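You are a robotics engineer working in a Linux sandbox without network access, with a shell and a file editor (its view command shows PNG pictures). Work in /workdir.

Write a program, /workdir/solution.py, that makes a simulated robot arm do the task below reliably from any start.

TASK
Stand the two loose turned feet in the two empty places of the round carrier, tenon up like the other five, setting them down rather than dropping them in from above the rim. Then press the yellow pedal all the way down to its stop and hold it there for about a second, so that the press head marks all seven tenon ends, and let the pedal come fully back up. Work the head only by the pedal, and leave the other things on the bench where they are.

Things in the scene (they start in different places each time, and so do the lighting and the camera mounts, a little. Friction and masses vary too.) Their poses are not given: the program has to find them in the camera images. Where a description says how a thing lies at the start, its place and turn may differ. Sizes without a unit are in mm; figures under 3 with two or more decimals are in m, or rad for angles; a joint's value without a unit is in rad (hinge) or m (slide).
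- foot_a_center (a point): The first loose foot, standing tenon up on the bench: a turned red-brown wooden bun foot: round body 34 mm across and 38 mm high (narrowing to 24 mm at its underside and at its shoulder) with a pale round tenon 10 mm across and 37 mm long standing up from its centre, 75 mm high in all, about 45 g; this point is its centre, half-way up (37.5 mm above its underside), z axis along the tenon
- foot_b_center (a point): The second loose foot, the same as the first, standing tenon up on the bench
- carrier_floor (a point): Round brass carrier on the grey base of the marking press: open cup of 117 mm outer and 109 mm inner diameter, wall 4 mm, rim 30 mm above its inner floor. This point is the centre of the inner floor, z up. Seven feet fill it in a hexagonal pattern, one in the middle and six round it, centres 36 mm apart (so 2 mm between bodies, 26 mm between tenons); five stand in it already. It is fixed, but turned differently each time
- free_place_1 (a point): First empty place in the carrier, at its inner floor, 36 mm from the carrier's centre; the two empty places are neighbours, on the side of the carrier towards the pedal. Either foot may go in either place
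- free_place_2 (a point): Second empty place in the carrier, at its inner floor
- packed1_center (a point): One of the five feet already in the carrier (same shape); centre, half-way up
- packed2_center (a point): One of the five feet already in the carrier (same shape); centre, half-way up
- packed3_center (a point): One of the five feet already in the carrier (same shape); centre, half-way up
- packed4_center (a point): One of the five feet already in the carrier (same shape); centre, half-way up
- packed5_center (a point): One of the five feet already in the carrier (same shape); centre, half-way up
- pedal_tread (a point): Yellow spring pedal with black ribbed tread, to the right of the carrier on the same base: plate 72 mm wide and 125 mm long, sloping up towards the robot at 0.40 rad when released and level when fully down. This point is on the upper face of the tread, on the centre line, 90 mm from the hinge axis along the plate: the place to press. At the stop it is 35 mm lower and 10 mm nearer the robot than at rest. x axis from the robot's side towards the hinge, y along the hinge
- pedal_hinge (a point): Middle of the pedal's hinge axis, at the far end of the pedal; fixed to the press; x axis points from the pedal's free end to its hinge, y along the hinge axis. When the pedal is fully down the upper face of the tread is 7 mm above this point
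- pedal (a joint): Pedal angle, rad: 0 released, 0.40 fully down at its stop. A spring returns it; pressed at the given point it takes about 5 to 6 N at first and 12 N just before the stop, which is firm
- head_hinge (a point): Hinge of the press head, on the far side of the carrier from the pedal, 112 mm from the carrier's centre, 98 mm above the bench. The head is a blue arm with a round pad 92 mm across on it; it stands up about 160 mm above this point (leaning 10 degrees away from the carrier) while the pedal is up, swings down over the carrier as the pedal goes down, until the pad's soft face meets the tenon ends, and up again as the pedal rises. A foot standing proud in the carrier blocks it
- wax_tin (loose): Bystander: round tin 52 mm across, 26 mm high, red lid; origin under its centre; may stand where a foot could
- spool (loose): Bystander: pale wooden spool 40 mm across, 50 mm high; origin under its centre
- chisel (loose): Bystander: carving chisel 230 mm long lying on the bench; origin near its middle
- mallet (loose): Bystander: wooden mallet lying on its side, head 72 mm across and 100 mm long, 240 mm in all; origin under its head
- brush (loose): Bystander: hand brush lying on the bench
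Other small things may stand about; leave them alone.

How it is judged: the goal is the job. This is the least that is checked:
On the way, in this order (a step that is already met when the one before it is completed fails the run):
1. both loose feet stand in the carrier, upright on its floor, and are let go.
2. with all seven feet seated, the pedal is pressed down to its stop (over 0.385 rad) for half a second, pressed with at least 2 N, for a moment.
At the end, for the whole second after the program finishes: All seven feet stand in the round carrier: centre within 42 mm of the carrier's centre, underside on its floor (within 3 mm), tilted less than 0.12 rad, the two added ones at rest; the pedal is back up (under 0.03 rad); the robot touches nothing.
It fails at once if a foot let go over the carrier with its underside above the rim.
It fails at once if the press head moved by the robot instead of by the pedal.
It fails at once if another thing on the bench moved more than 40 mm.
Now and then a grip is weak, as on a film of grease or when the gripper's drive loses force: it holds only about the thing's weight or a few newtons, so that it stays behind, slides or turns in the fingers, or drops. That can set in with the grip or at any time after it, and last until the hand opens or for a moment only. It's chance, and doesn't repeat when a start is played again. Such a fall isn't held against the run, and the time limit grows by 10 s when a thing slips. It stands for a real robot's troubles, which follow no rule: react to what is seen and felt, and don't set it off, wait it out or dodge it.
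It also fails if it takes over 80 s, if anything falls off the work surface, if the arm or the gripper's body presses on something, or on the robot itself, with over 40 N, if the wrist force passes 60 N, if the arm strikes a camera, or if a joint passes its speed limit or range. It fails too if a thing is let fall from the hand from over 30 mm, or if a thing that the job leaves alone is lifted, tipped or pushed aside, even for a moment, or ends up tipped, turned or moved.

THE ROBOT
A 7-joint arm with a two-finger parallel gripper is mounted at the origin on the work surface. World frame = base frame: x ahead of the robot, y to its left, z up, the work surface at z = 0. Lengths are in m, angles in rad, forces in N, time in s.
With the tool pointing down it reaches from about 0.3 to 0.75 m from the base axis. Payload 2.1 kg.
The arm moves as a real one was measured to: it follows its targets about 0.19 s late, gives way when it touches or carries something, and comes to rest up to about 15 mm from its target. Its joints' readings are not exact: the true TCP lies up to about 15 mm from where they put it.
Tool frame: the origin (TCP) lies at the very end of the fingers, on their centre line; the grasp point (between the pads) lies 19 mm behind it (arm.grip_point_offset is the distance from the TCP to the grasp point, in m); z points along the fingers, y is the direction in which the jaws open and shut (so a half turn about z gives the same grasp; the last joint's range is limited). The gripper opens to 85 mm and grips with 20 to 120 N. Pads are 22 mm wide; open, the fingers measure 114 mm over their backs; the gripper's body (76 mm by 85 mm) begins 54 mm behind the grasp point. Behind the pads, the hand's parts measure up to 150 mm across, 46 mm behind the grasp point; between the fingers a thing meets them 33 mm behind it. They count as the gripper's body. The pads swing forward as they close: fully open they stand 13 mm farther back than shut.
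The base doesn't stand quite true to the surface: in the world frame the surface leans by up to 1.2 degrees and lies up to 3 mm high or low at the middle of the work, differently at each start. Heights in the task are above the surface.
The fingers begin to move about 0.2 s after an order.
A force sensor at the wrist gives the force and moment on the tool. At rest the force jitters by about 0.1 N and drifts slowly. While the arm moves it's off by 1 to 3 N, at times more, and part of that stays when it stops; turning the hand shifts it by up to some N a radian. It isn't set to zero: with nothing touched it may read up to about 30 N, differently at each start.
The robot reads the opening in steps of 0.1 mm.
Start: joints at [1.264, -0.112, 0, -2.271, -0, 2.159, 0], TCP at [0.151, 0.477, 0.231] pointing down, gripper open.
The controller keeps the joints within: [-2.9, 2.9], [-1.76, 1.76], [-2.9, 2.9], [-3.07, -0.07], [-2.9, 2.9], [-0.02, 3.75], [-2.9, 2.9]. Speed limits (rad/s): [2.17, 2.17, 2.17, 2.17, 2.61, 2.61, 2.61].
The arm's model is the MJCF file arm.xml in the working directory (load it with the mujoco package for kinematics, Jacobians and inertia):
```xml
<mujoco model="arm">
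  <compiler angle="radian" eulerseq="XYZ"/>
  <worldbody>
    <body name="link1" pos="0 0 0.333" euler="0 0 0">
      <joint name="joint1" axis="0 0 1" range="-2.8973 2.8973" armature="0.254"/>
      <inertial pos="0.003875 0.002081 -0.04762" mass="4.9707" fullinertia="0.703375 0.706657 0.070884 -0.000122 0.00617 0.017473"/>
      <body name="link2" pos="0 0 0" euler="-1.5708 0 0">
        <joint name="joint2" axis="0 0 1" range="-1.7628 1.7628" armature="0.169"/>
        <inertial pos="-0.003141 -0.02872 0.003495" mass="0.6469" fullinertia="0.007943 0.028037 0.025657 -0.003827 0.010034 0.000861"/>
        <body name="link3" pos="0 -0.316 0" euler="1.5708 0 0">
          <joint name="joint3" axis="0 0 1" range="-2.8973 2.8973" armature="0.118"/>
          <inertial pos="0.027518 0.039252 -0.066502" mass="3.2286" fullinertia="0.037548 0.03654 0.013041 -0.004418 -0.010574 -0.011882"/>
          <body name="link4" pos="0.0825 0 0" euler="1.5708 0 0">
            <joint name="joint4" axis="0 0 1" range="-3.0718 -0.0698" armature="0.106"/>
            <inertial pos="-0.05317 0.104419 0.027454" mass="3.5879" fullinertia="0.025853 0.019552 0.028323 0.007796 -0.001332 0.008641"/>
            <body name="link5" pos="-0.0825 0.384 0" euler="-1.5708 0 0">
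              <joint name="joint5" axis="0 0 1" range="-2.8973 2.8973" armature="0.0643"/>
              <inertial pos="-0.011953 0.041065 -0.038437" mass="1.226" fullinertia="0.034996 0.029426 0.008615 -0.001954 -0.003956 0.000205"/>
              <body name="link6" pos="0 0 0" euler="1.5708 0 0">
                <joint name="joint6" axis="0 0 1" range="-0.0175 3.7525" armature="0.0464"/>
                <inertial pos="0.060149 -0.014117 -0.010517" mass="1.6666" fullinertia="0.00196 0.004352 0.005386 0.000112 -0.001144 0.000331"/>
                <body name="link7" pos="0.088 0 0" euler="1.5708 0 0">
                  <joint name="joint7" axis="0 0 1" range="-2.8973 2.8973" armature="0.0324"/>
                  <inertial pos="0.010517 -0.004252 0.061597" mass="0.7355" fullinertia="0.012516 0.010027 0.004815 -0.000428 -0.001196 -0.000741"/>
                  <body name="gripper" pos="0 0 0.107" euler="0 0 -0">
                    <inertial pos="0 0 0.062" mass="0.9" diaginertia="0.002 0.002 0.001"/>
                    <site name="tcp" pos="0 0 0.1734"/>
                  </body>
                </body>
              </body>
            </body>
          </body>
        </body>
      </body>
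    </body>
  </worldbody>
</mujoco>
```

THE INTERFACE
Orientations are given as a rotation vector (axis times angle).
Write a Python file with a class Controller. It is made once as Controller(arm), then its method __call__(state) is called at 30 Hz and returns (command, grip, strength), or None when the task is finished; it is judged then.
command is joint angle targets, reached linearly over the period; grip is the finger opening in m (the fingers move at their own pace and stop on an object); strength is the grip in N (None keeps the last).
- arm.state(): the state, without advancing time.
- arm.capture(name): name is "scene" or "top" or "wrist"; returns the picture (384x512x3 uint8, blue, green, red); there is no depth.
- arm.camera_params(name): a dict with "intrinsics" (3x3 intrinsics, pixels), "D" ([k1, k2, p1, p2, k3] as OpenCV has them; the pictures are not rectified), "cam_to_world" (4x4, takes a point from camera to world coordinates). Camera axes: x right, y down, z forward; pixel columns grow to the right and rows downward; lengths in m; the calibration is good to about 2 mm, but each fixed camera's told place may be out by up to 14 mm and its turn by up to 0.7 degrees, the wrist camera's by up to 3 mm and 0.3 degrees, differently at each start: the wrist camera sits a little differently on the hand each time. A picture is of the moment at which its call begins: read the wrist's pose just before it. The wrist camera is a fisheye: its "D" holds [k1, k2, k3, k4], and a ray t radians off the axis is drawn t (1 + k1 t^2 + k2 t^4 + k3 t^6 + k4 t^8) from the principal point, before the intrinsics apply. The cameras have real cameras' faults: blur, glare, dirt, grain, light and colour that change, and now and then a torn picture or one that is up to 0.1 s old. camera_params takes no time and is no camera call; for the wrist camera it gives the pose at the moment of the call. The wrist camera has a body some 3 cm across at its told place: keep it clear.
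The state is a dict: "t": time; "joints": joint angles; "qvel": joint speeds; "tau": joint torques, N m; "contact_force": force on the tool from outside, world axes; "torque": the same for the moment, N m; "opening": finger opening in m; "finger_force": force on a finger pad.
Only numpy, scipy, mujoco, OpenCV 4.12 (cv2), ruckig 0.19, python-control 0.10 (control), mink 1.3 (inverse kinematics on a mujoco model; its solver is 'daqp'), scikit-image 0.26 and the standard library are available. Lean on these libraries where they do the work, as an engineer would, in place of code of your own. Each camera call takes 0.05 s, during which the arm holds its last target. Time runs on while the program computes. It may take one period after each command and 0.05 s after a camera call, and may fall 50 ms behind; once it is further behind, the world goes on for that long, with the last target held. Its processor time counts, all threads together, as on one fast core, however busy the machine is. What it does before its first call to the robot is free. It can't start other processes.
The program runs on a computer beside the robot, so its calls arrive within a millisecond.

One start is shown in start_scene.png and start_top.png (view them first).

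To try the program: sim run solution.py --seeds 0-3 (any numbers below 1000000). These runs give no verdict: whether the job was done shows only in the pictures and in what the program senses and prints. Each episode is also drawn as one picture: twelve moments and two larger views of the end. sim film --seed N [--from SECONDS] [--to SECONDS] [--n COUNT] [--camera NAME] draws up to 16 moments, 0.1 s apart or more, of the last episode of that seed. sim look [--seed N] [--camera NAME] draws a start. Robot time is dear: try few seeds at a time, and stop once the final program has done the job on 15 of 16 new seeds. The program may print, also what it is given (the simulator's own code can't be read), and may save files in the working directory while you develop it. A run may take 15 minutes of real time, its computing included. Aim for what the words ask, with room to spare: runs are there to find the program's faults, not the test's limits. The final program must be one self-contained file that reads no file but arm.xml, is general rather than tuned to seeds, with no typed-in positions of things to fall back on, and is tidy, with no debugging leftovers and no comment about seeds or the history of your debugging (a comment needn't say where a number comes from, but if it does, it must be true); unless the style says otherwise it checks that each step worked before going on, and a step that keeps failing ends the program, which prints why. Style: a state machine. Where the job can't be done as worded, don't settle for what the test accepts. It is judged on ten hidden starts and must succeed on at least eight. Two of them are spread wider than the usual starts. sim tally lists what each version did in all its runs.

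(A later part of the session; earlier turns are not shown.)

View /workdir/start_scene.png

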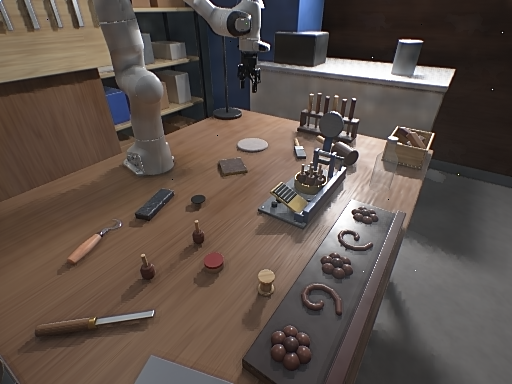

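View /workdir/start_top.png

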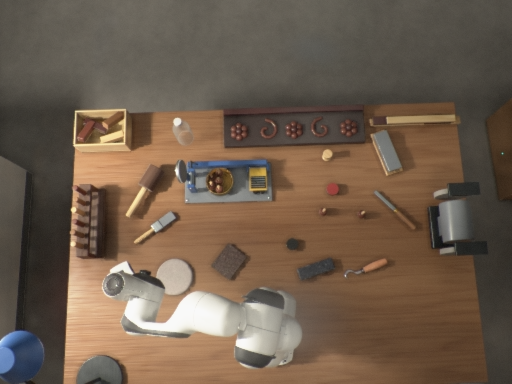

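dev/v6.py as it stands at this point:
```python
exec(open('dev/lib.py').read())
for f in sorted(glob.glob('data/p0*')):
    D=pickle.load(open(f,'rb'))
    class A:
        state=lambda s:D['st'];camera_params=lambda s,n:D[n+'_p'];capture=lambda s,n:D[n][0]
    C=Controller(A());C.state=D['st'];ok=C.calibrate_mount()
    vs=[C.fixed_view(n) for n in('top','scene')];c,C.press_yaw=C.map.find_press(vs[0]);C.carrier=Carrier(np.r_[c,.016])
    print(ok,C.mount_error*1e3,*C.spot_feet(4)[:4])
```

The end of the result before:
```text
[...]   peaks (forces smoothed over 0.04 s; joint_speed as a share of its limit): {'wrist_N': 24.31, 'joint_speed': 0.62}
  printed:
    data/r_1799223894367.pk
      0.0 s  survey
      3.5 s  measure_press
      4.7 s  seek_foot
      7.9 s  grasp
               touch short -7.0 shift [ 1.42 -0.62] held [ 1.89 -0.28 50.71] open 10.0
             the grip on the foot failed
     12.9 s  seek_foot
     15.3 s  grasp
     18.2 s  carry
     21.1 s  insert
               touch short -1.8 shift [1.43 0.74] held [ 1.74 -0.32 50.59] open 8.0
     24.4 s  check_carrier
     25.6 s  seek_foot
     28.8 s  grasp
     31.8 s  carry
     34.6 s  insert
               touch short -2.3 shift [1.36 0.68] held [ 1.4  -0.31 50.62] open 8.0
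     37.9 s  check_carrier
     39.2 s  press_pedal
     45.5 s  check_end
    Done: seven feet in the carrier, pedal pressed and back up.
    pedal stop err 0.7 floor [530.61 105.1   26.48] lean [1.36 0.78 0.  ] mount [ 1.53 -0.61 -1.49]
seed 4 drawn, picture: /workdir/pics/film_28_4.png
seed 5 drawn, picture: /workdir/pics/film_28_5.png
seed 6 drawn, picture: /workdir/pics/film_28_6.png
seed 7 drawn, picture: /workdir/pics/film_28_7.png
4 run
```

```bash
cd /workdir; python dev/show.py 894604; cp pics/o.png pics/a.png; cp pics/plot.png pics/a2.png; python dev/show.py 894053; python dev/show.py 894620
```

View /workdir/pics/a.png

View /workdir/pics/o.png

View /workdir/pics/a2.png

```text
0.0 calibrate_mount [ 1.54 -2.33 -2.95] [] [1.   0.95]
3.0 fit [621.1  220.15  21.41] [ 3.99 -0.02  0.01] [0.77 0.57 1.   0.96 0.8  0.85 0.94 0.94 1.   1.   0.95 0.94]
4.2 fit [615.61 225.45  23.71] [ 3.99 -0.   -0.02] [0.76 0.6  1.   0.93 0.85 0.85 0.97 0.94 1.   0.95 0.95 1.  ]
4.2 find_pedal [-0.56 -0.27  0.15] [-0.04] [0.84 1.  ]
6.8 judged1 [ 600.4  -296.96   19.2 ] [-0.   -0.   -0.01] [0.93 1.  ]
7.8 measure_again2 [ 600.61 -296.42   23.88] [-0.    0.   -0.02] [0.8 1. ]
7.8 measure_again1 [ 600.95 -296.04   23.87] [-0.   -0.01 -0.01] [0.64 1.  ]
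10.6 look_in_hand [ 0.04 -0.01 29.93] [] [0.97]
13.9 look_in_hand [-0.4  -0.19 32.4 ] [] [0.92]
13.9 centre_on [-0.74  0.05  1.6 ] [] [0.97 0.48 0.82 0.64 0.78 0.95 0.91 0.91 0.93 0.89 0.76 0.89]
18.5 fit [616.19 225.58  21.44] [ 4.01  0.02 -0.02] [0.91 0.6  0.84 0.69 0.78 0.93 0.92 1.   1.   0.96 0.92 0.95]
18.5 take_in1 [631.36 190.64  38.52] [-0.05  0.02 -0.01] [0.73 0.92]
21.6 judged1 [ 458.98 -437.48   19.41] [-0.01  0.01 -0.02] [0.93 1.  ]
22.4 measure_again2 [ 459.45 -436.43   25.46] [-0.    0.01 -0.03] [0.73 1.  ]
22.4 measure_again1 [ 459.86 -436.32   25.89] [-0.01  0.   -0.02] [0.66 1.  ]
25.2 look_in_hand [ 0.93  0.25 31.88] [] [0.83]
29.0 look_in_hand [-0.36 -0.18 30.81] [] [0.94]
29.0 centre_on [0.29 1.3  2.49] [] [0.56 0.37 0.91 0.17 0.53 0.78 0.67 0.   0.86 0.   1.   1.   0.85 0.  ]
33.4 fit [616.54 225.79  20.72] [ 4.01  0.02 -0.02] [0.91 0.69 0.79 0.63 0.82 0.83 0.87 0.49 1.   0.96 0.96 1.   0.89 0.67]
33.4 take_in1 [594.7  197.52  39.81] [-0.01  0.    0.01] [0.8 1. ]
40.5 fit [615.9  225.86  18.24] [4.   0.01 0.01] [0.94 0.49 0.83 0.92 0.76 0.94 0.87 0.69 0.87 0.95 1.   0.96 0.88 0.88 0.78 0.95]
40.5 find_pedal [-1.99 -2.69  0.91] [-0.03] [0.86 0.98]
0.0 calibrate_mount [-1.11 -2.13  0.04] [] [0.96 1.  ]
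2.9 fit [601.58 241.83  24.11] [ 3.66 -0.02 -0.  ] [0.99 0.91 0.91 0.92 0.85 0.71 0.9  0.94 0.94 0.89 0.95 1.  ]
4.0 fit [597.33 245.46  25.55] [ 3.65 -0.01 -0.02] [0.99 0.91 0.95 0.92 0.92 0.79 0.91 1.   0.94 0.78 0.79 1.  ]
4.0 find_pedal [-0.36 -0.07  0.69] [-0.08] [0.93 0.98]
6.2 judged1 [ 557.84 -228.19   17.61] [-0.02  0.   -0.03] [0.97 1.  ]
7.1 measure_again2 [ 558.44 -228.06   14.18] [-0.   -0.   -0.03] [0.77 0.98]
7.1 measure_again1 [ 558.87 -227.93   14.61] [-0.   -0.   -0.03] [0.63 0.93]
10.1 look_in_hand [ 0.47  0.16 30.94] [] [0.97]
13.2 look_in_hand [ 1.2   0.19 36.23] [] [0.91]
13.2 centre_on [-1.24  0.64  1.21] [] [0.92 0.8  0.9  0.38 0.47 0.58 0.79 0.91 0.5  0.82 0.63 0.97]
18.0 fit [596.21 245.73  26.78] [ 3.66 -0.01 -0.03] [0.99 0.85 0.88 0.85 0.9  0.79 0.9  1.   0.89 0.73 0.84 0.9 ]
18.0 take_in1 [596.32 211.    44.65] [-0.01  0.01  0.01] [0.93 0.96]
21.1 judged1 [ 383.48 -396.71   12.09] [-0.01  0.   -0.01] [1. 1.]
21.9 measure_again2 [ 384.06 -396.48   10.  ] [-0.   -0.01 -0.  ] [0.91 1.  ]
21.9 measure_again1 [ 384.32 -396.15   10.  ] [-0.   -0.01 -0.  ] [0.93 1.  ]
25.1 look_in_hand [-0.08  0.4  30.41] [] [0.94]
28.8 look_in_hand [-0.84  0.32 31.26] [] [0.94]
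28.8 centre_on [-0.38  1.81  0.52] [] [0.87 0.93 0.75 0.   0.57 0.81 0.77 0.   1.   0.   0.   0.75 0.88 0.  ]
34.0 fit [596.25 245.77  26.75] [ 3.65 -0.01 -0.03] [0.99 0.87 0.78 0.87 0.95 0.78 0.94 0.82 0.95 0.88 0.77 0.88 1.   0.96]
34.0 take_in1 [564.93 229.15  44.07] [-0.01  0.    0.02] [0.9  0.95]
41.6 fit [596.81 244.27  26.06] [ 3.65 -0.02 -0.02] [1.   0.93 0.89 0.86 0.72 0.69 0.77 0.74 0.76 0.8  0.94 0.86 0.83 1.   0.88 0.95]
41.6 find_pedal [-0.63  0.18  0.68] [-0.07] [0.94 0.98]
0.0 calibrate_mount [ 0.69 -1.38  1.14] [] [1. 1.]
2.9 fit [605.25 176.6   22.55] [ 3.7  -0.03  0.02] [0.81 0.78 0.95 0.85 0.81 0.85 0.94 0.94 0.94 0.84 0.74 1.  ]
4.0 fit [600.85 180.63  24.01] [ 3.7  -0.01  0.  ] [0.82 0.83 0.95 0.89 0.81 0.81 0.94 0.94 0.89 0.89 0.84 1.  ]
4.0 find_pedal [-1.14  1.16 -0.34] [-0.15] [0.86 0.99]
7.3 judged1 [ 493.96 -540.14   13.28] [-0.01  0.02  0.  ] [0.97 1.  ]
8.2 measure_again2 [ 492.9  -539.13   21.4 ] [-0.01  0.02 -0.02] [0.8  0.94]
8.2 measure_again1 [ 492.99 -539.67   21.35] [-0.    0.01 -0.02] [0.7  0.97]
11.0 look_in_hand [ 0.77  1.46 32.63] [] [0.91]
15.1 look_in_hand [ 0.65  0.5  35.02] [] [0.86]
15.1 centre_on [-1.24  0.98  1.3 ] [] [0.5  0.69 0.83 0.65 0.62 0.83 0.96 0.94 1.   0.81 0.88 0.93]
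19.9 fit [599.73 181.14  25.  ] [ 3.7  0.  -0. ] [0.7  0.78 0.92 0.88 0.88 0.85 0.86 1.   0.78 0.85 0.88 0.9 ]
19.9 take_in1 [596.6  146.23  43.9 ] [-0.01  0.    0.  ] [0.79 1.  ]
22.1 judged1 [ 512.51 -304.68   14.3 ] [-0.01  0.01 -0.  ] [1.   0.95]
23.0 measure_again2 [ 511.54 -302.83   21.4 ] [-0.   -0.   -0.01] [0.76 0.94]
23.0 measure_again1 [ 511.66 -302.37   20.93] [ 0.   -0.01  0.  ] [0.94 0.97]
25.9 look_in_hand [ 2.1   1.63 36.35] [] [0.94]
29.1 look_in_hand [-0.62  0.31 30.75] [] [0.89]
29.1 centre_on [ 0.01  1.8  -0.96] [] [0.58 0.69 0.67 0.   0.71 0.66 0.72 0.   1.   0.   0.   0.41 0.91 0.  ]
34.3 fit [599.73 181.18  25.03] [ 3.69  0.   -0.  ] [0.69 0.8  0.76 0.88 0.88 0.85 0.85 0.82 0.96 0.89 0.89 0.96 0.9  1.  ]
34.3 take_in1 [566.6  164.67  44.18] [-0.   -0.    0.02] [0.9 1. ]
41.8 fit [599.57 179.39  23.59] [ 3.69 -0.    0.  ] [0.8  0.92 0.83 0.93 0.88 0.74 0.9  0.86 0.78 0.76 1.   0.87 0.84 0.92 0.94 0.9 ]
41.8 find_pedal [-0.18  0.2  -0.72] [-0.15] [0.9  0.98]
```

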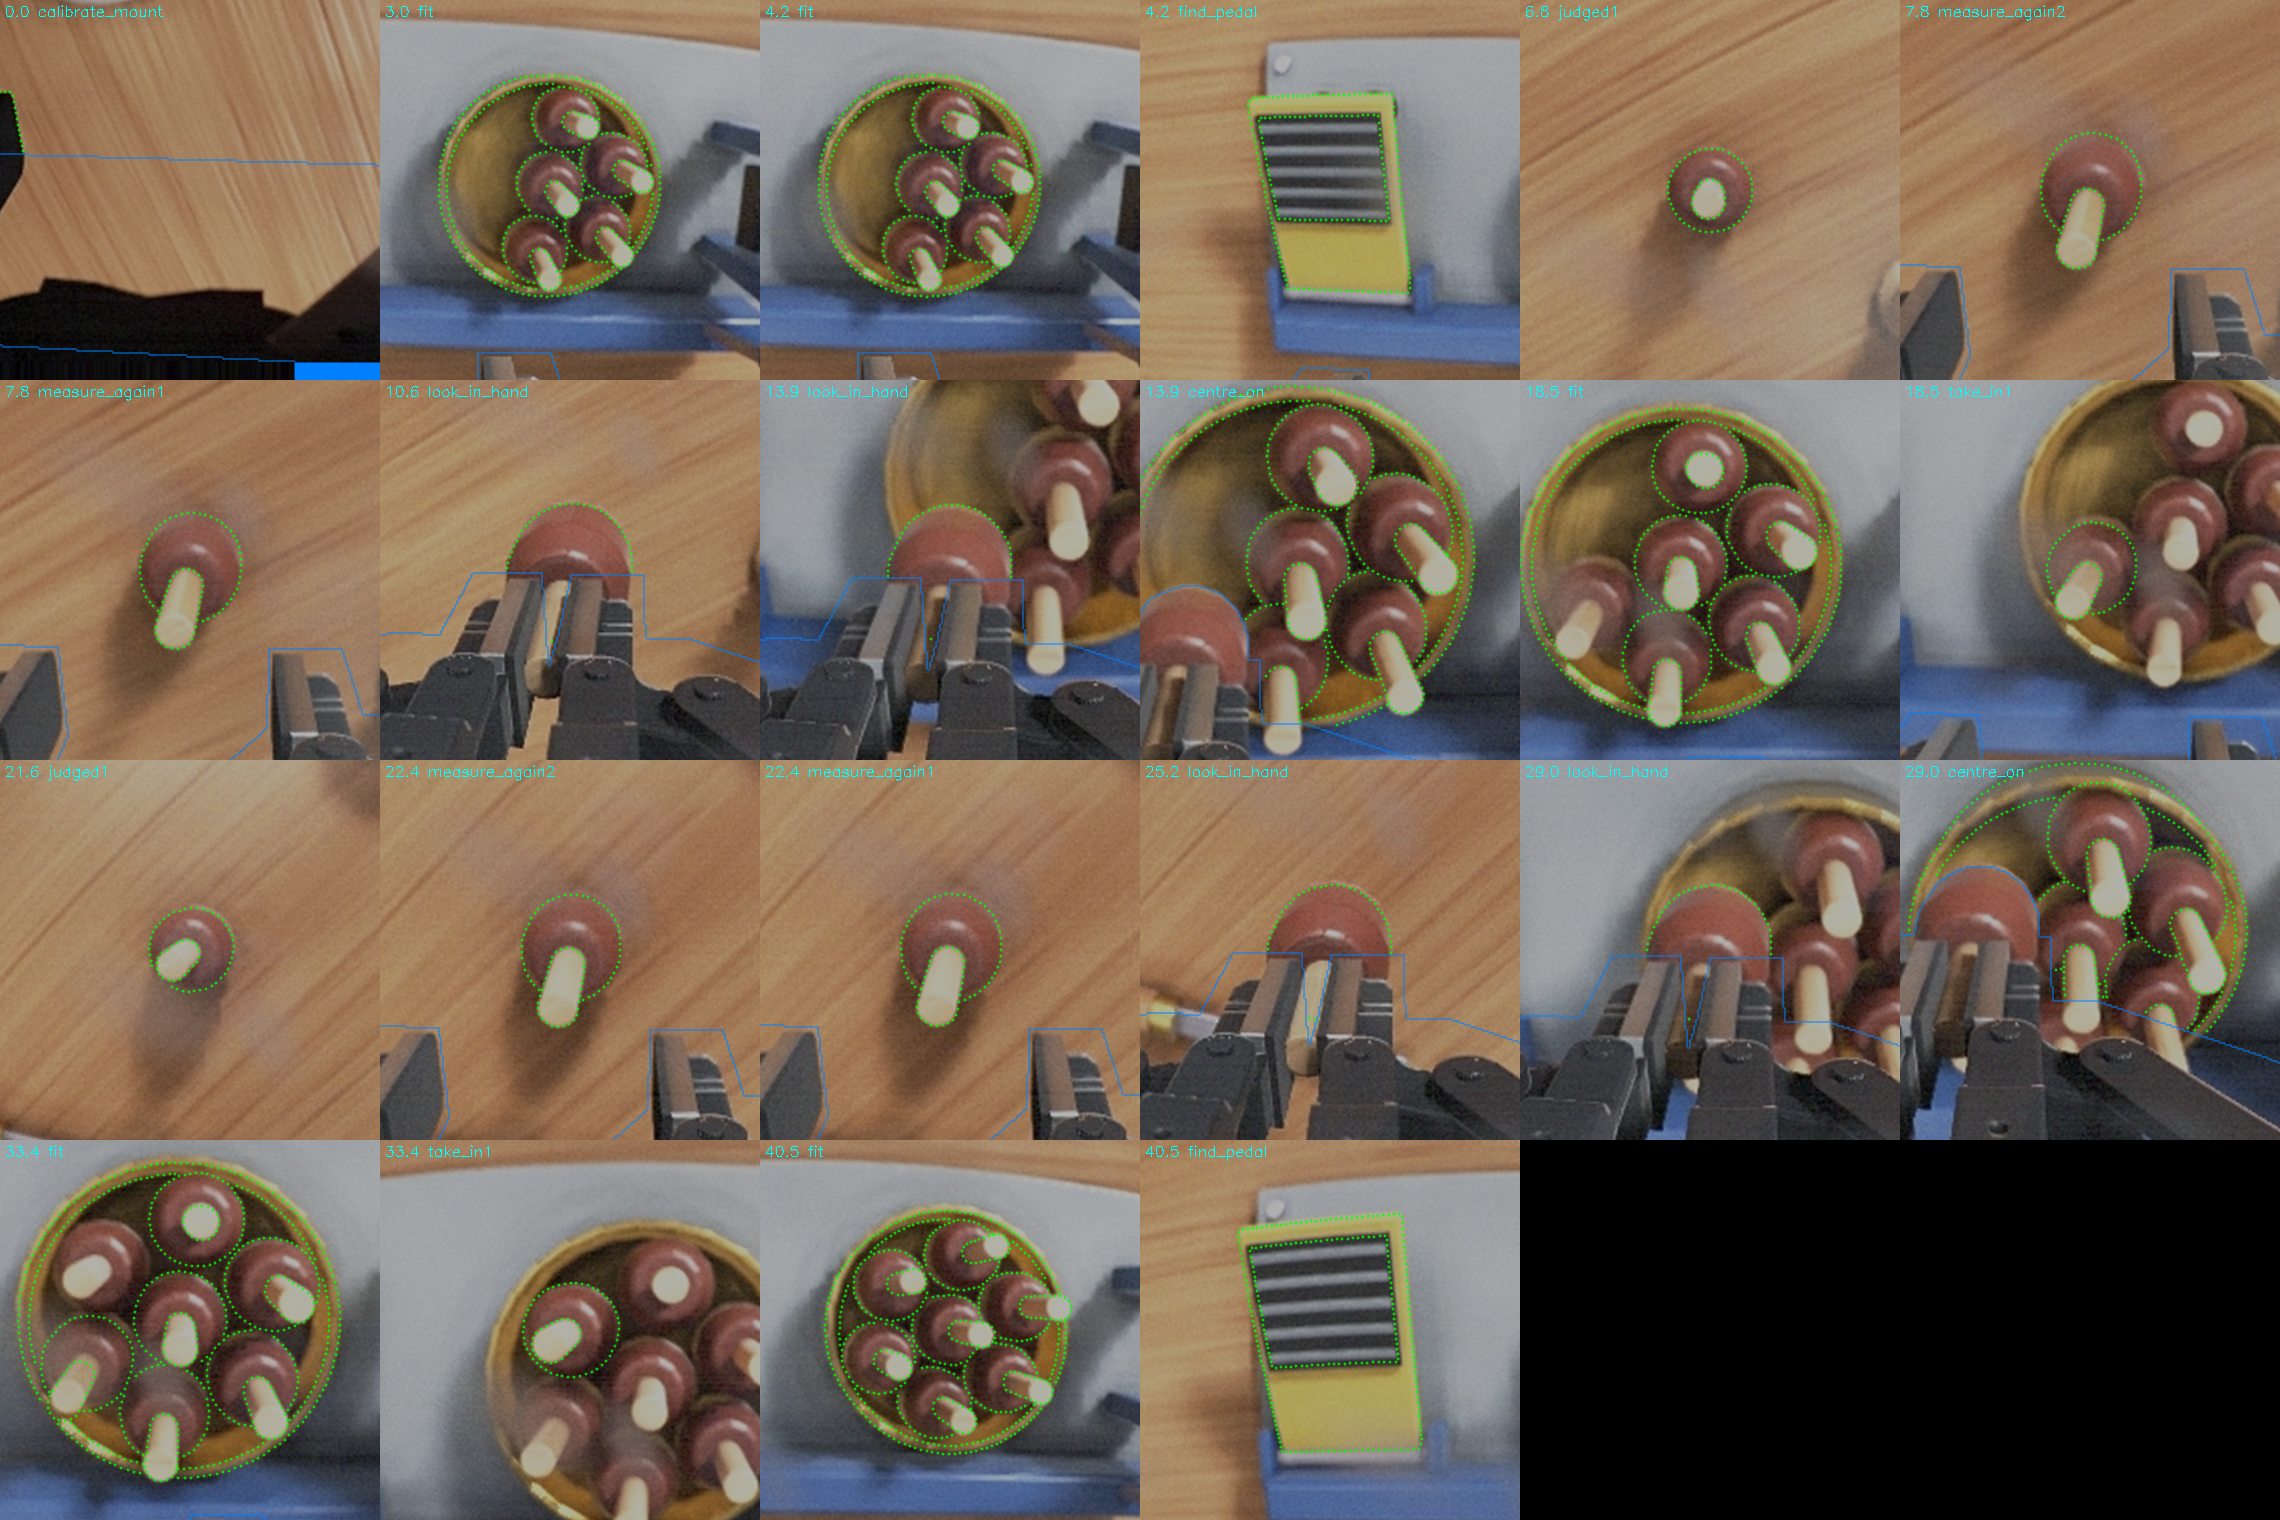

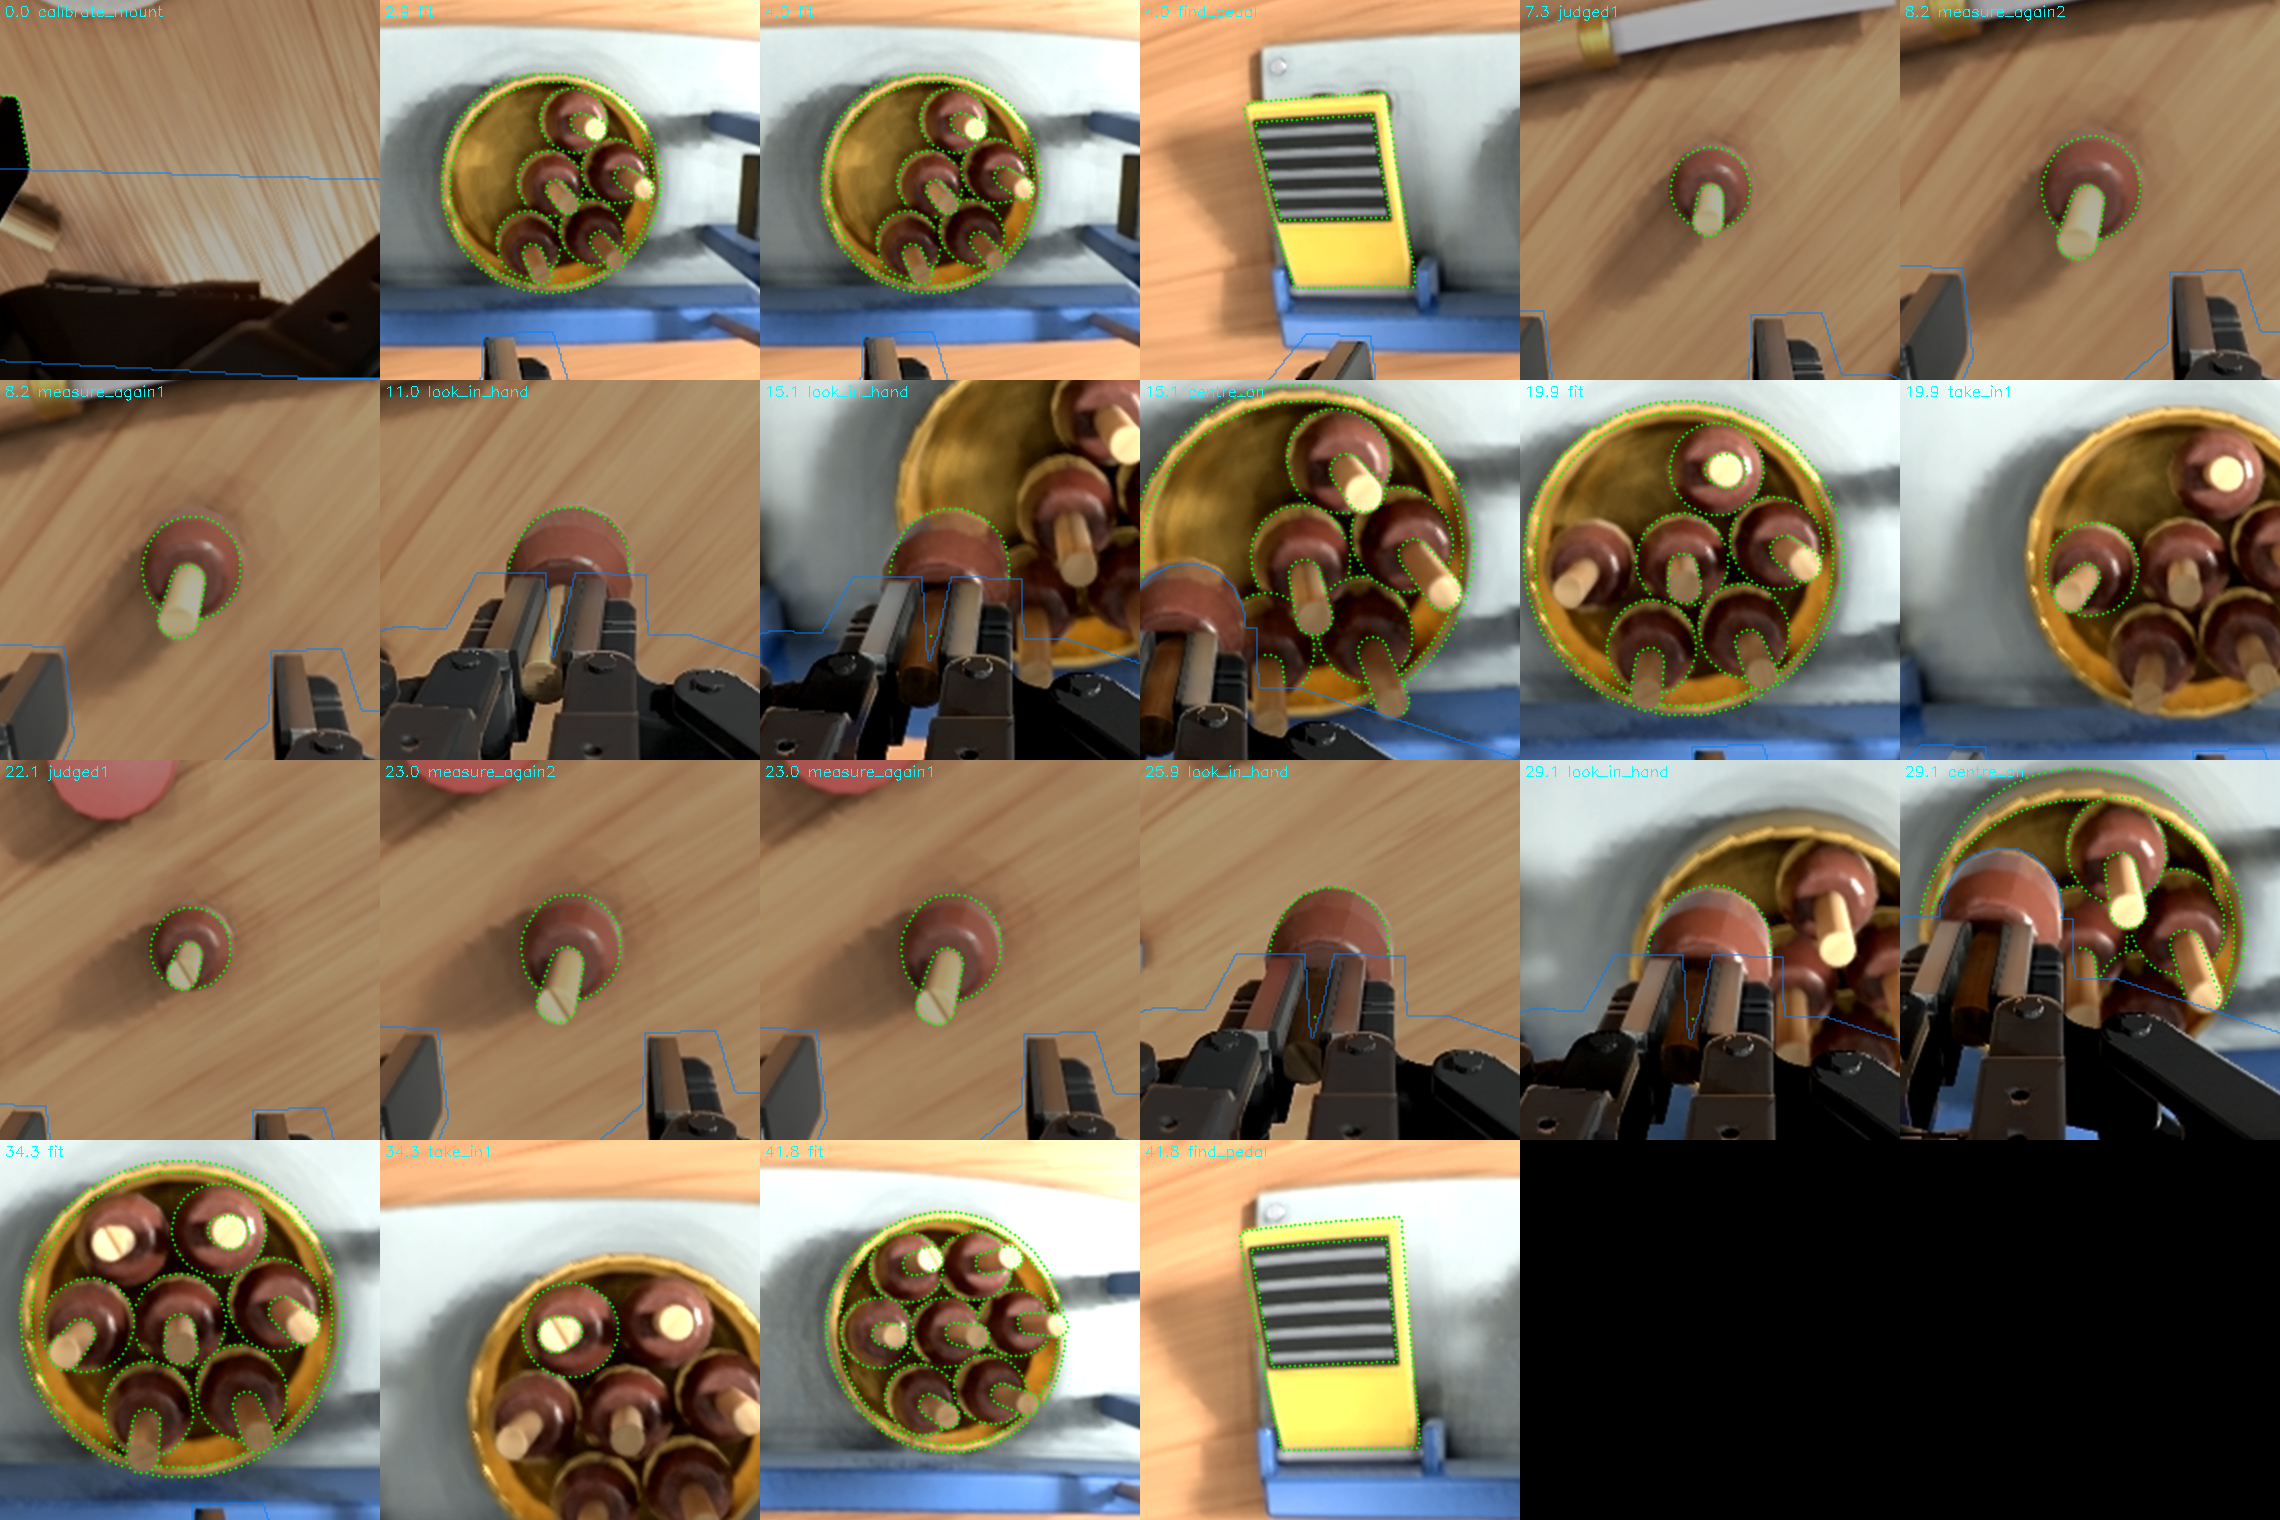

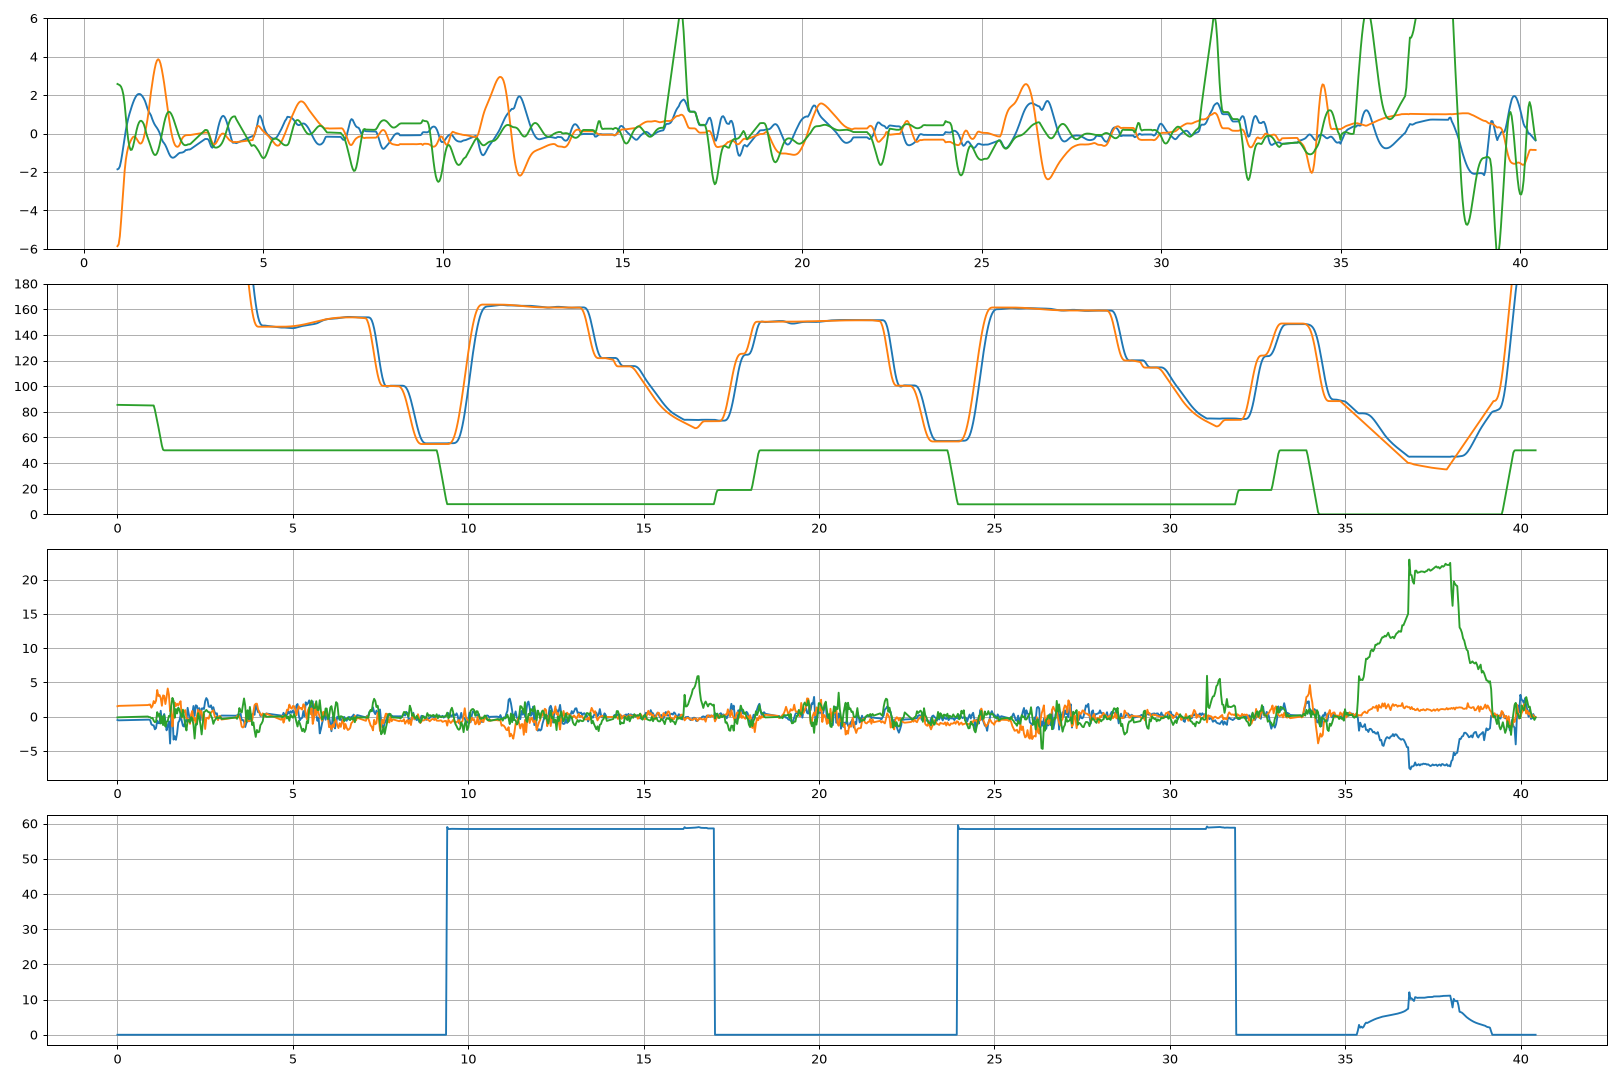

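```bash
cd /workdir; cat > dev/v11.py <<'E'
exec(open('dev/lib.py').read())
for fn in sorted(glob.glob('data/r_*'))[int(sys.argv[1]):]:
    D=pickle.load(open(fn,'rb'));F=D['fits'];L=D['log'];t=np.array([l[0]['t'] for l in L]);P=np.array([l[3] for l in L]);Fc=np.array([l[0]['contact_force'] for l in L]);op=np.array([l[0]['opening'] for l in L])
    print(fn,'mount',D['mount']*1e3,'stop z %.1f'%(P[-200:,2].min()*1e3));prev=None
    for f in F:
        if f['name']=='fit' and len(f['x'])>6:
            R=lean(f['x'][4:6]);n=(len(f['x'])-6)//2;last=f
            pos=(Carrier.pattern(f['x'][3])[[0,3,4,5,6]]+f['x'][6:16].reshape(-1,2))
            if prev is not None and f['t']>6:print('    moved',np.linalg.norm(pos-prev,axis=1)*1e3,'z %.1f'%(f['x'][2]*1e3))
            prev=pos
        if f['name']=='take_in1' and f is [g for g in F if g['name']=='take_in1' and g['t']==f['t']][0]:
            loc=lean(last['x'][4:6]).T@(f['x'][:3]-last['x'][:3]);pat=Carrier.pattern(last['x'][3]);k=np.linalg.norm(pat-loc[:2],axis=1).argmin()
            c=[g for g in F if g['name']=='centre_on' and g['t']<f['t']][-1]['t'];w=(t>c)&(t<f['t'])&(op<.012);z=P[w,2];ff=Fc[w]-Fc[w][:12].mean(0);up=z>z.min()+.002
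            print('  placed off',(loc[:2]-pat[k])*1e3,'max F before floor',np.abs(ff[up]).max(0),'touch z %.1f'%(z.min()*1e3))
E
python dev/v11.py -4
```

```text
data/r_1799223894053.pk mount [-1.11 -2.13  0.04] stop z 43.7
    moved [0.39 0.72 0.38 0.88 0.32] z 26.8
  placed off [-0.96 -1.26] max F before floor [0.9  1.05 1.32] touch z 70.7
    moved [0.09 0.01 0.08 0.33 0.64] z 26.7
  placed off [0.26 1.73] max F before floor [0.82 0.82 1.1 ] touch z 69.6
    moved [0.19 0.45 0.47 0.2  0.42] z 26.1
data/r_1799223894367.pk mount [ 1.53 -0.61 -1.49] stop z 42.9
    moved [0.1  0.51 0.28 0.34 0.98] z 25.8
  placed off [-0.91  4.6 ] max F before floor [0.94 0.96 1.61] touch z 74.5
    moved [0.59 0.12 0.08 0.08 0.09] z 26.1
  placed off [1.46 1.71] max F before floor [0.9  0.82 1.07] touch z 73.5
    moved [0.26 0.38 0.46 0.5  0.48] z 26.5
data/r_1799223894604.pk mount [ 1.54 -2.33 -2.95] stop z 44.9
    moved [1.66 0.4  1.11 1.61 2.02] z 21.4
  placed off [-3.81  2.69] max F before floor [0.85 0.86 1.03] touch z 73.6
    moved [0.77 0.15 0.19 0.36 0.55] z 20.7
  placed off [ 1.08 -0.48] max F before floor [1.   0.88 1.34] touch z 74.7
    moved [0.18 0.81 0.13 0.35 0.3 ] z 18.2
data/r_1799223894620.pk mount [ 0.69 -1.38  1.14] stop z 45.5
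    moved [0.3  0.46 0.17 0.08 0.43] z 25.0
  placed off [-1.54  4.28] max F before floor [0.94 0.85 1.25] touch z 64.8
    moved [0.2  0.13 0.1  0.21 1.53] z 25.0
  placed off [-2.37  2.21] max F before floor [1.63 1.25 1.49] touch z 66.9
    moved [0.16 0.28 0.3  0.58 0.29] z 23.6
```

```bash
cd /workdir; cat > dev/v12.py <<'E'
exec(open('dev/lib.py').read())
ims=[];ims2=[]
for key,grips in (('894620',(39.8,41.9)),('894053',(44,42.9)),('894604',(48,49)),('894367',(48.5,47.5))):
    D=pickle.load(open(glob.glob(f'data/r_*{key}*')[0],'rb'));C=Controller(None);C.mount_error=D['mount'];C.hand_lean=D['lean']
    sh=sorted({f['shot'] for f in D['fits'] if f['name']=='look_in_hand'})[::2]
    for i,g in list(zip(sh,grips))[1:]:
        v=C.wrist_view(D['shots'][i][1:]);p,R=v.tool;v.hidden[:]=0
        r=R@np.diag([1,-1,-1.]);x,q=fit_outline([C.wrist_view(D['shots'][i][1:])],lambda x:Foot(p+R@np.r_[x,(g-19)*MM],r).parts()[:1],[-.002,0],[.003,.003]);print(x,q)
        ims.append(draw(v,Foot(p+R@np.r_[x,(g-19)*MM],r).parts(),110,5,text=key))
        f=[f for f in D['fits'] if f['shot']==i-1][-1];v=C.wrist_view(D['shots'][i-1][1:]);ims2.append(draw(v,f['parts'],110,5))
sheet(ims+ims2,4)
E
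python dev/v12.py
```

View /workdir/pics/o.png

```text
[-0. -0.] [1.]
[-0. -0.] [0.94]
[0. 0.] [0.81]
[-0. -0.] [0.94]
```

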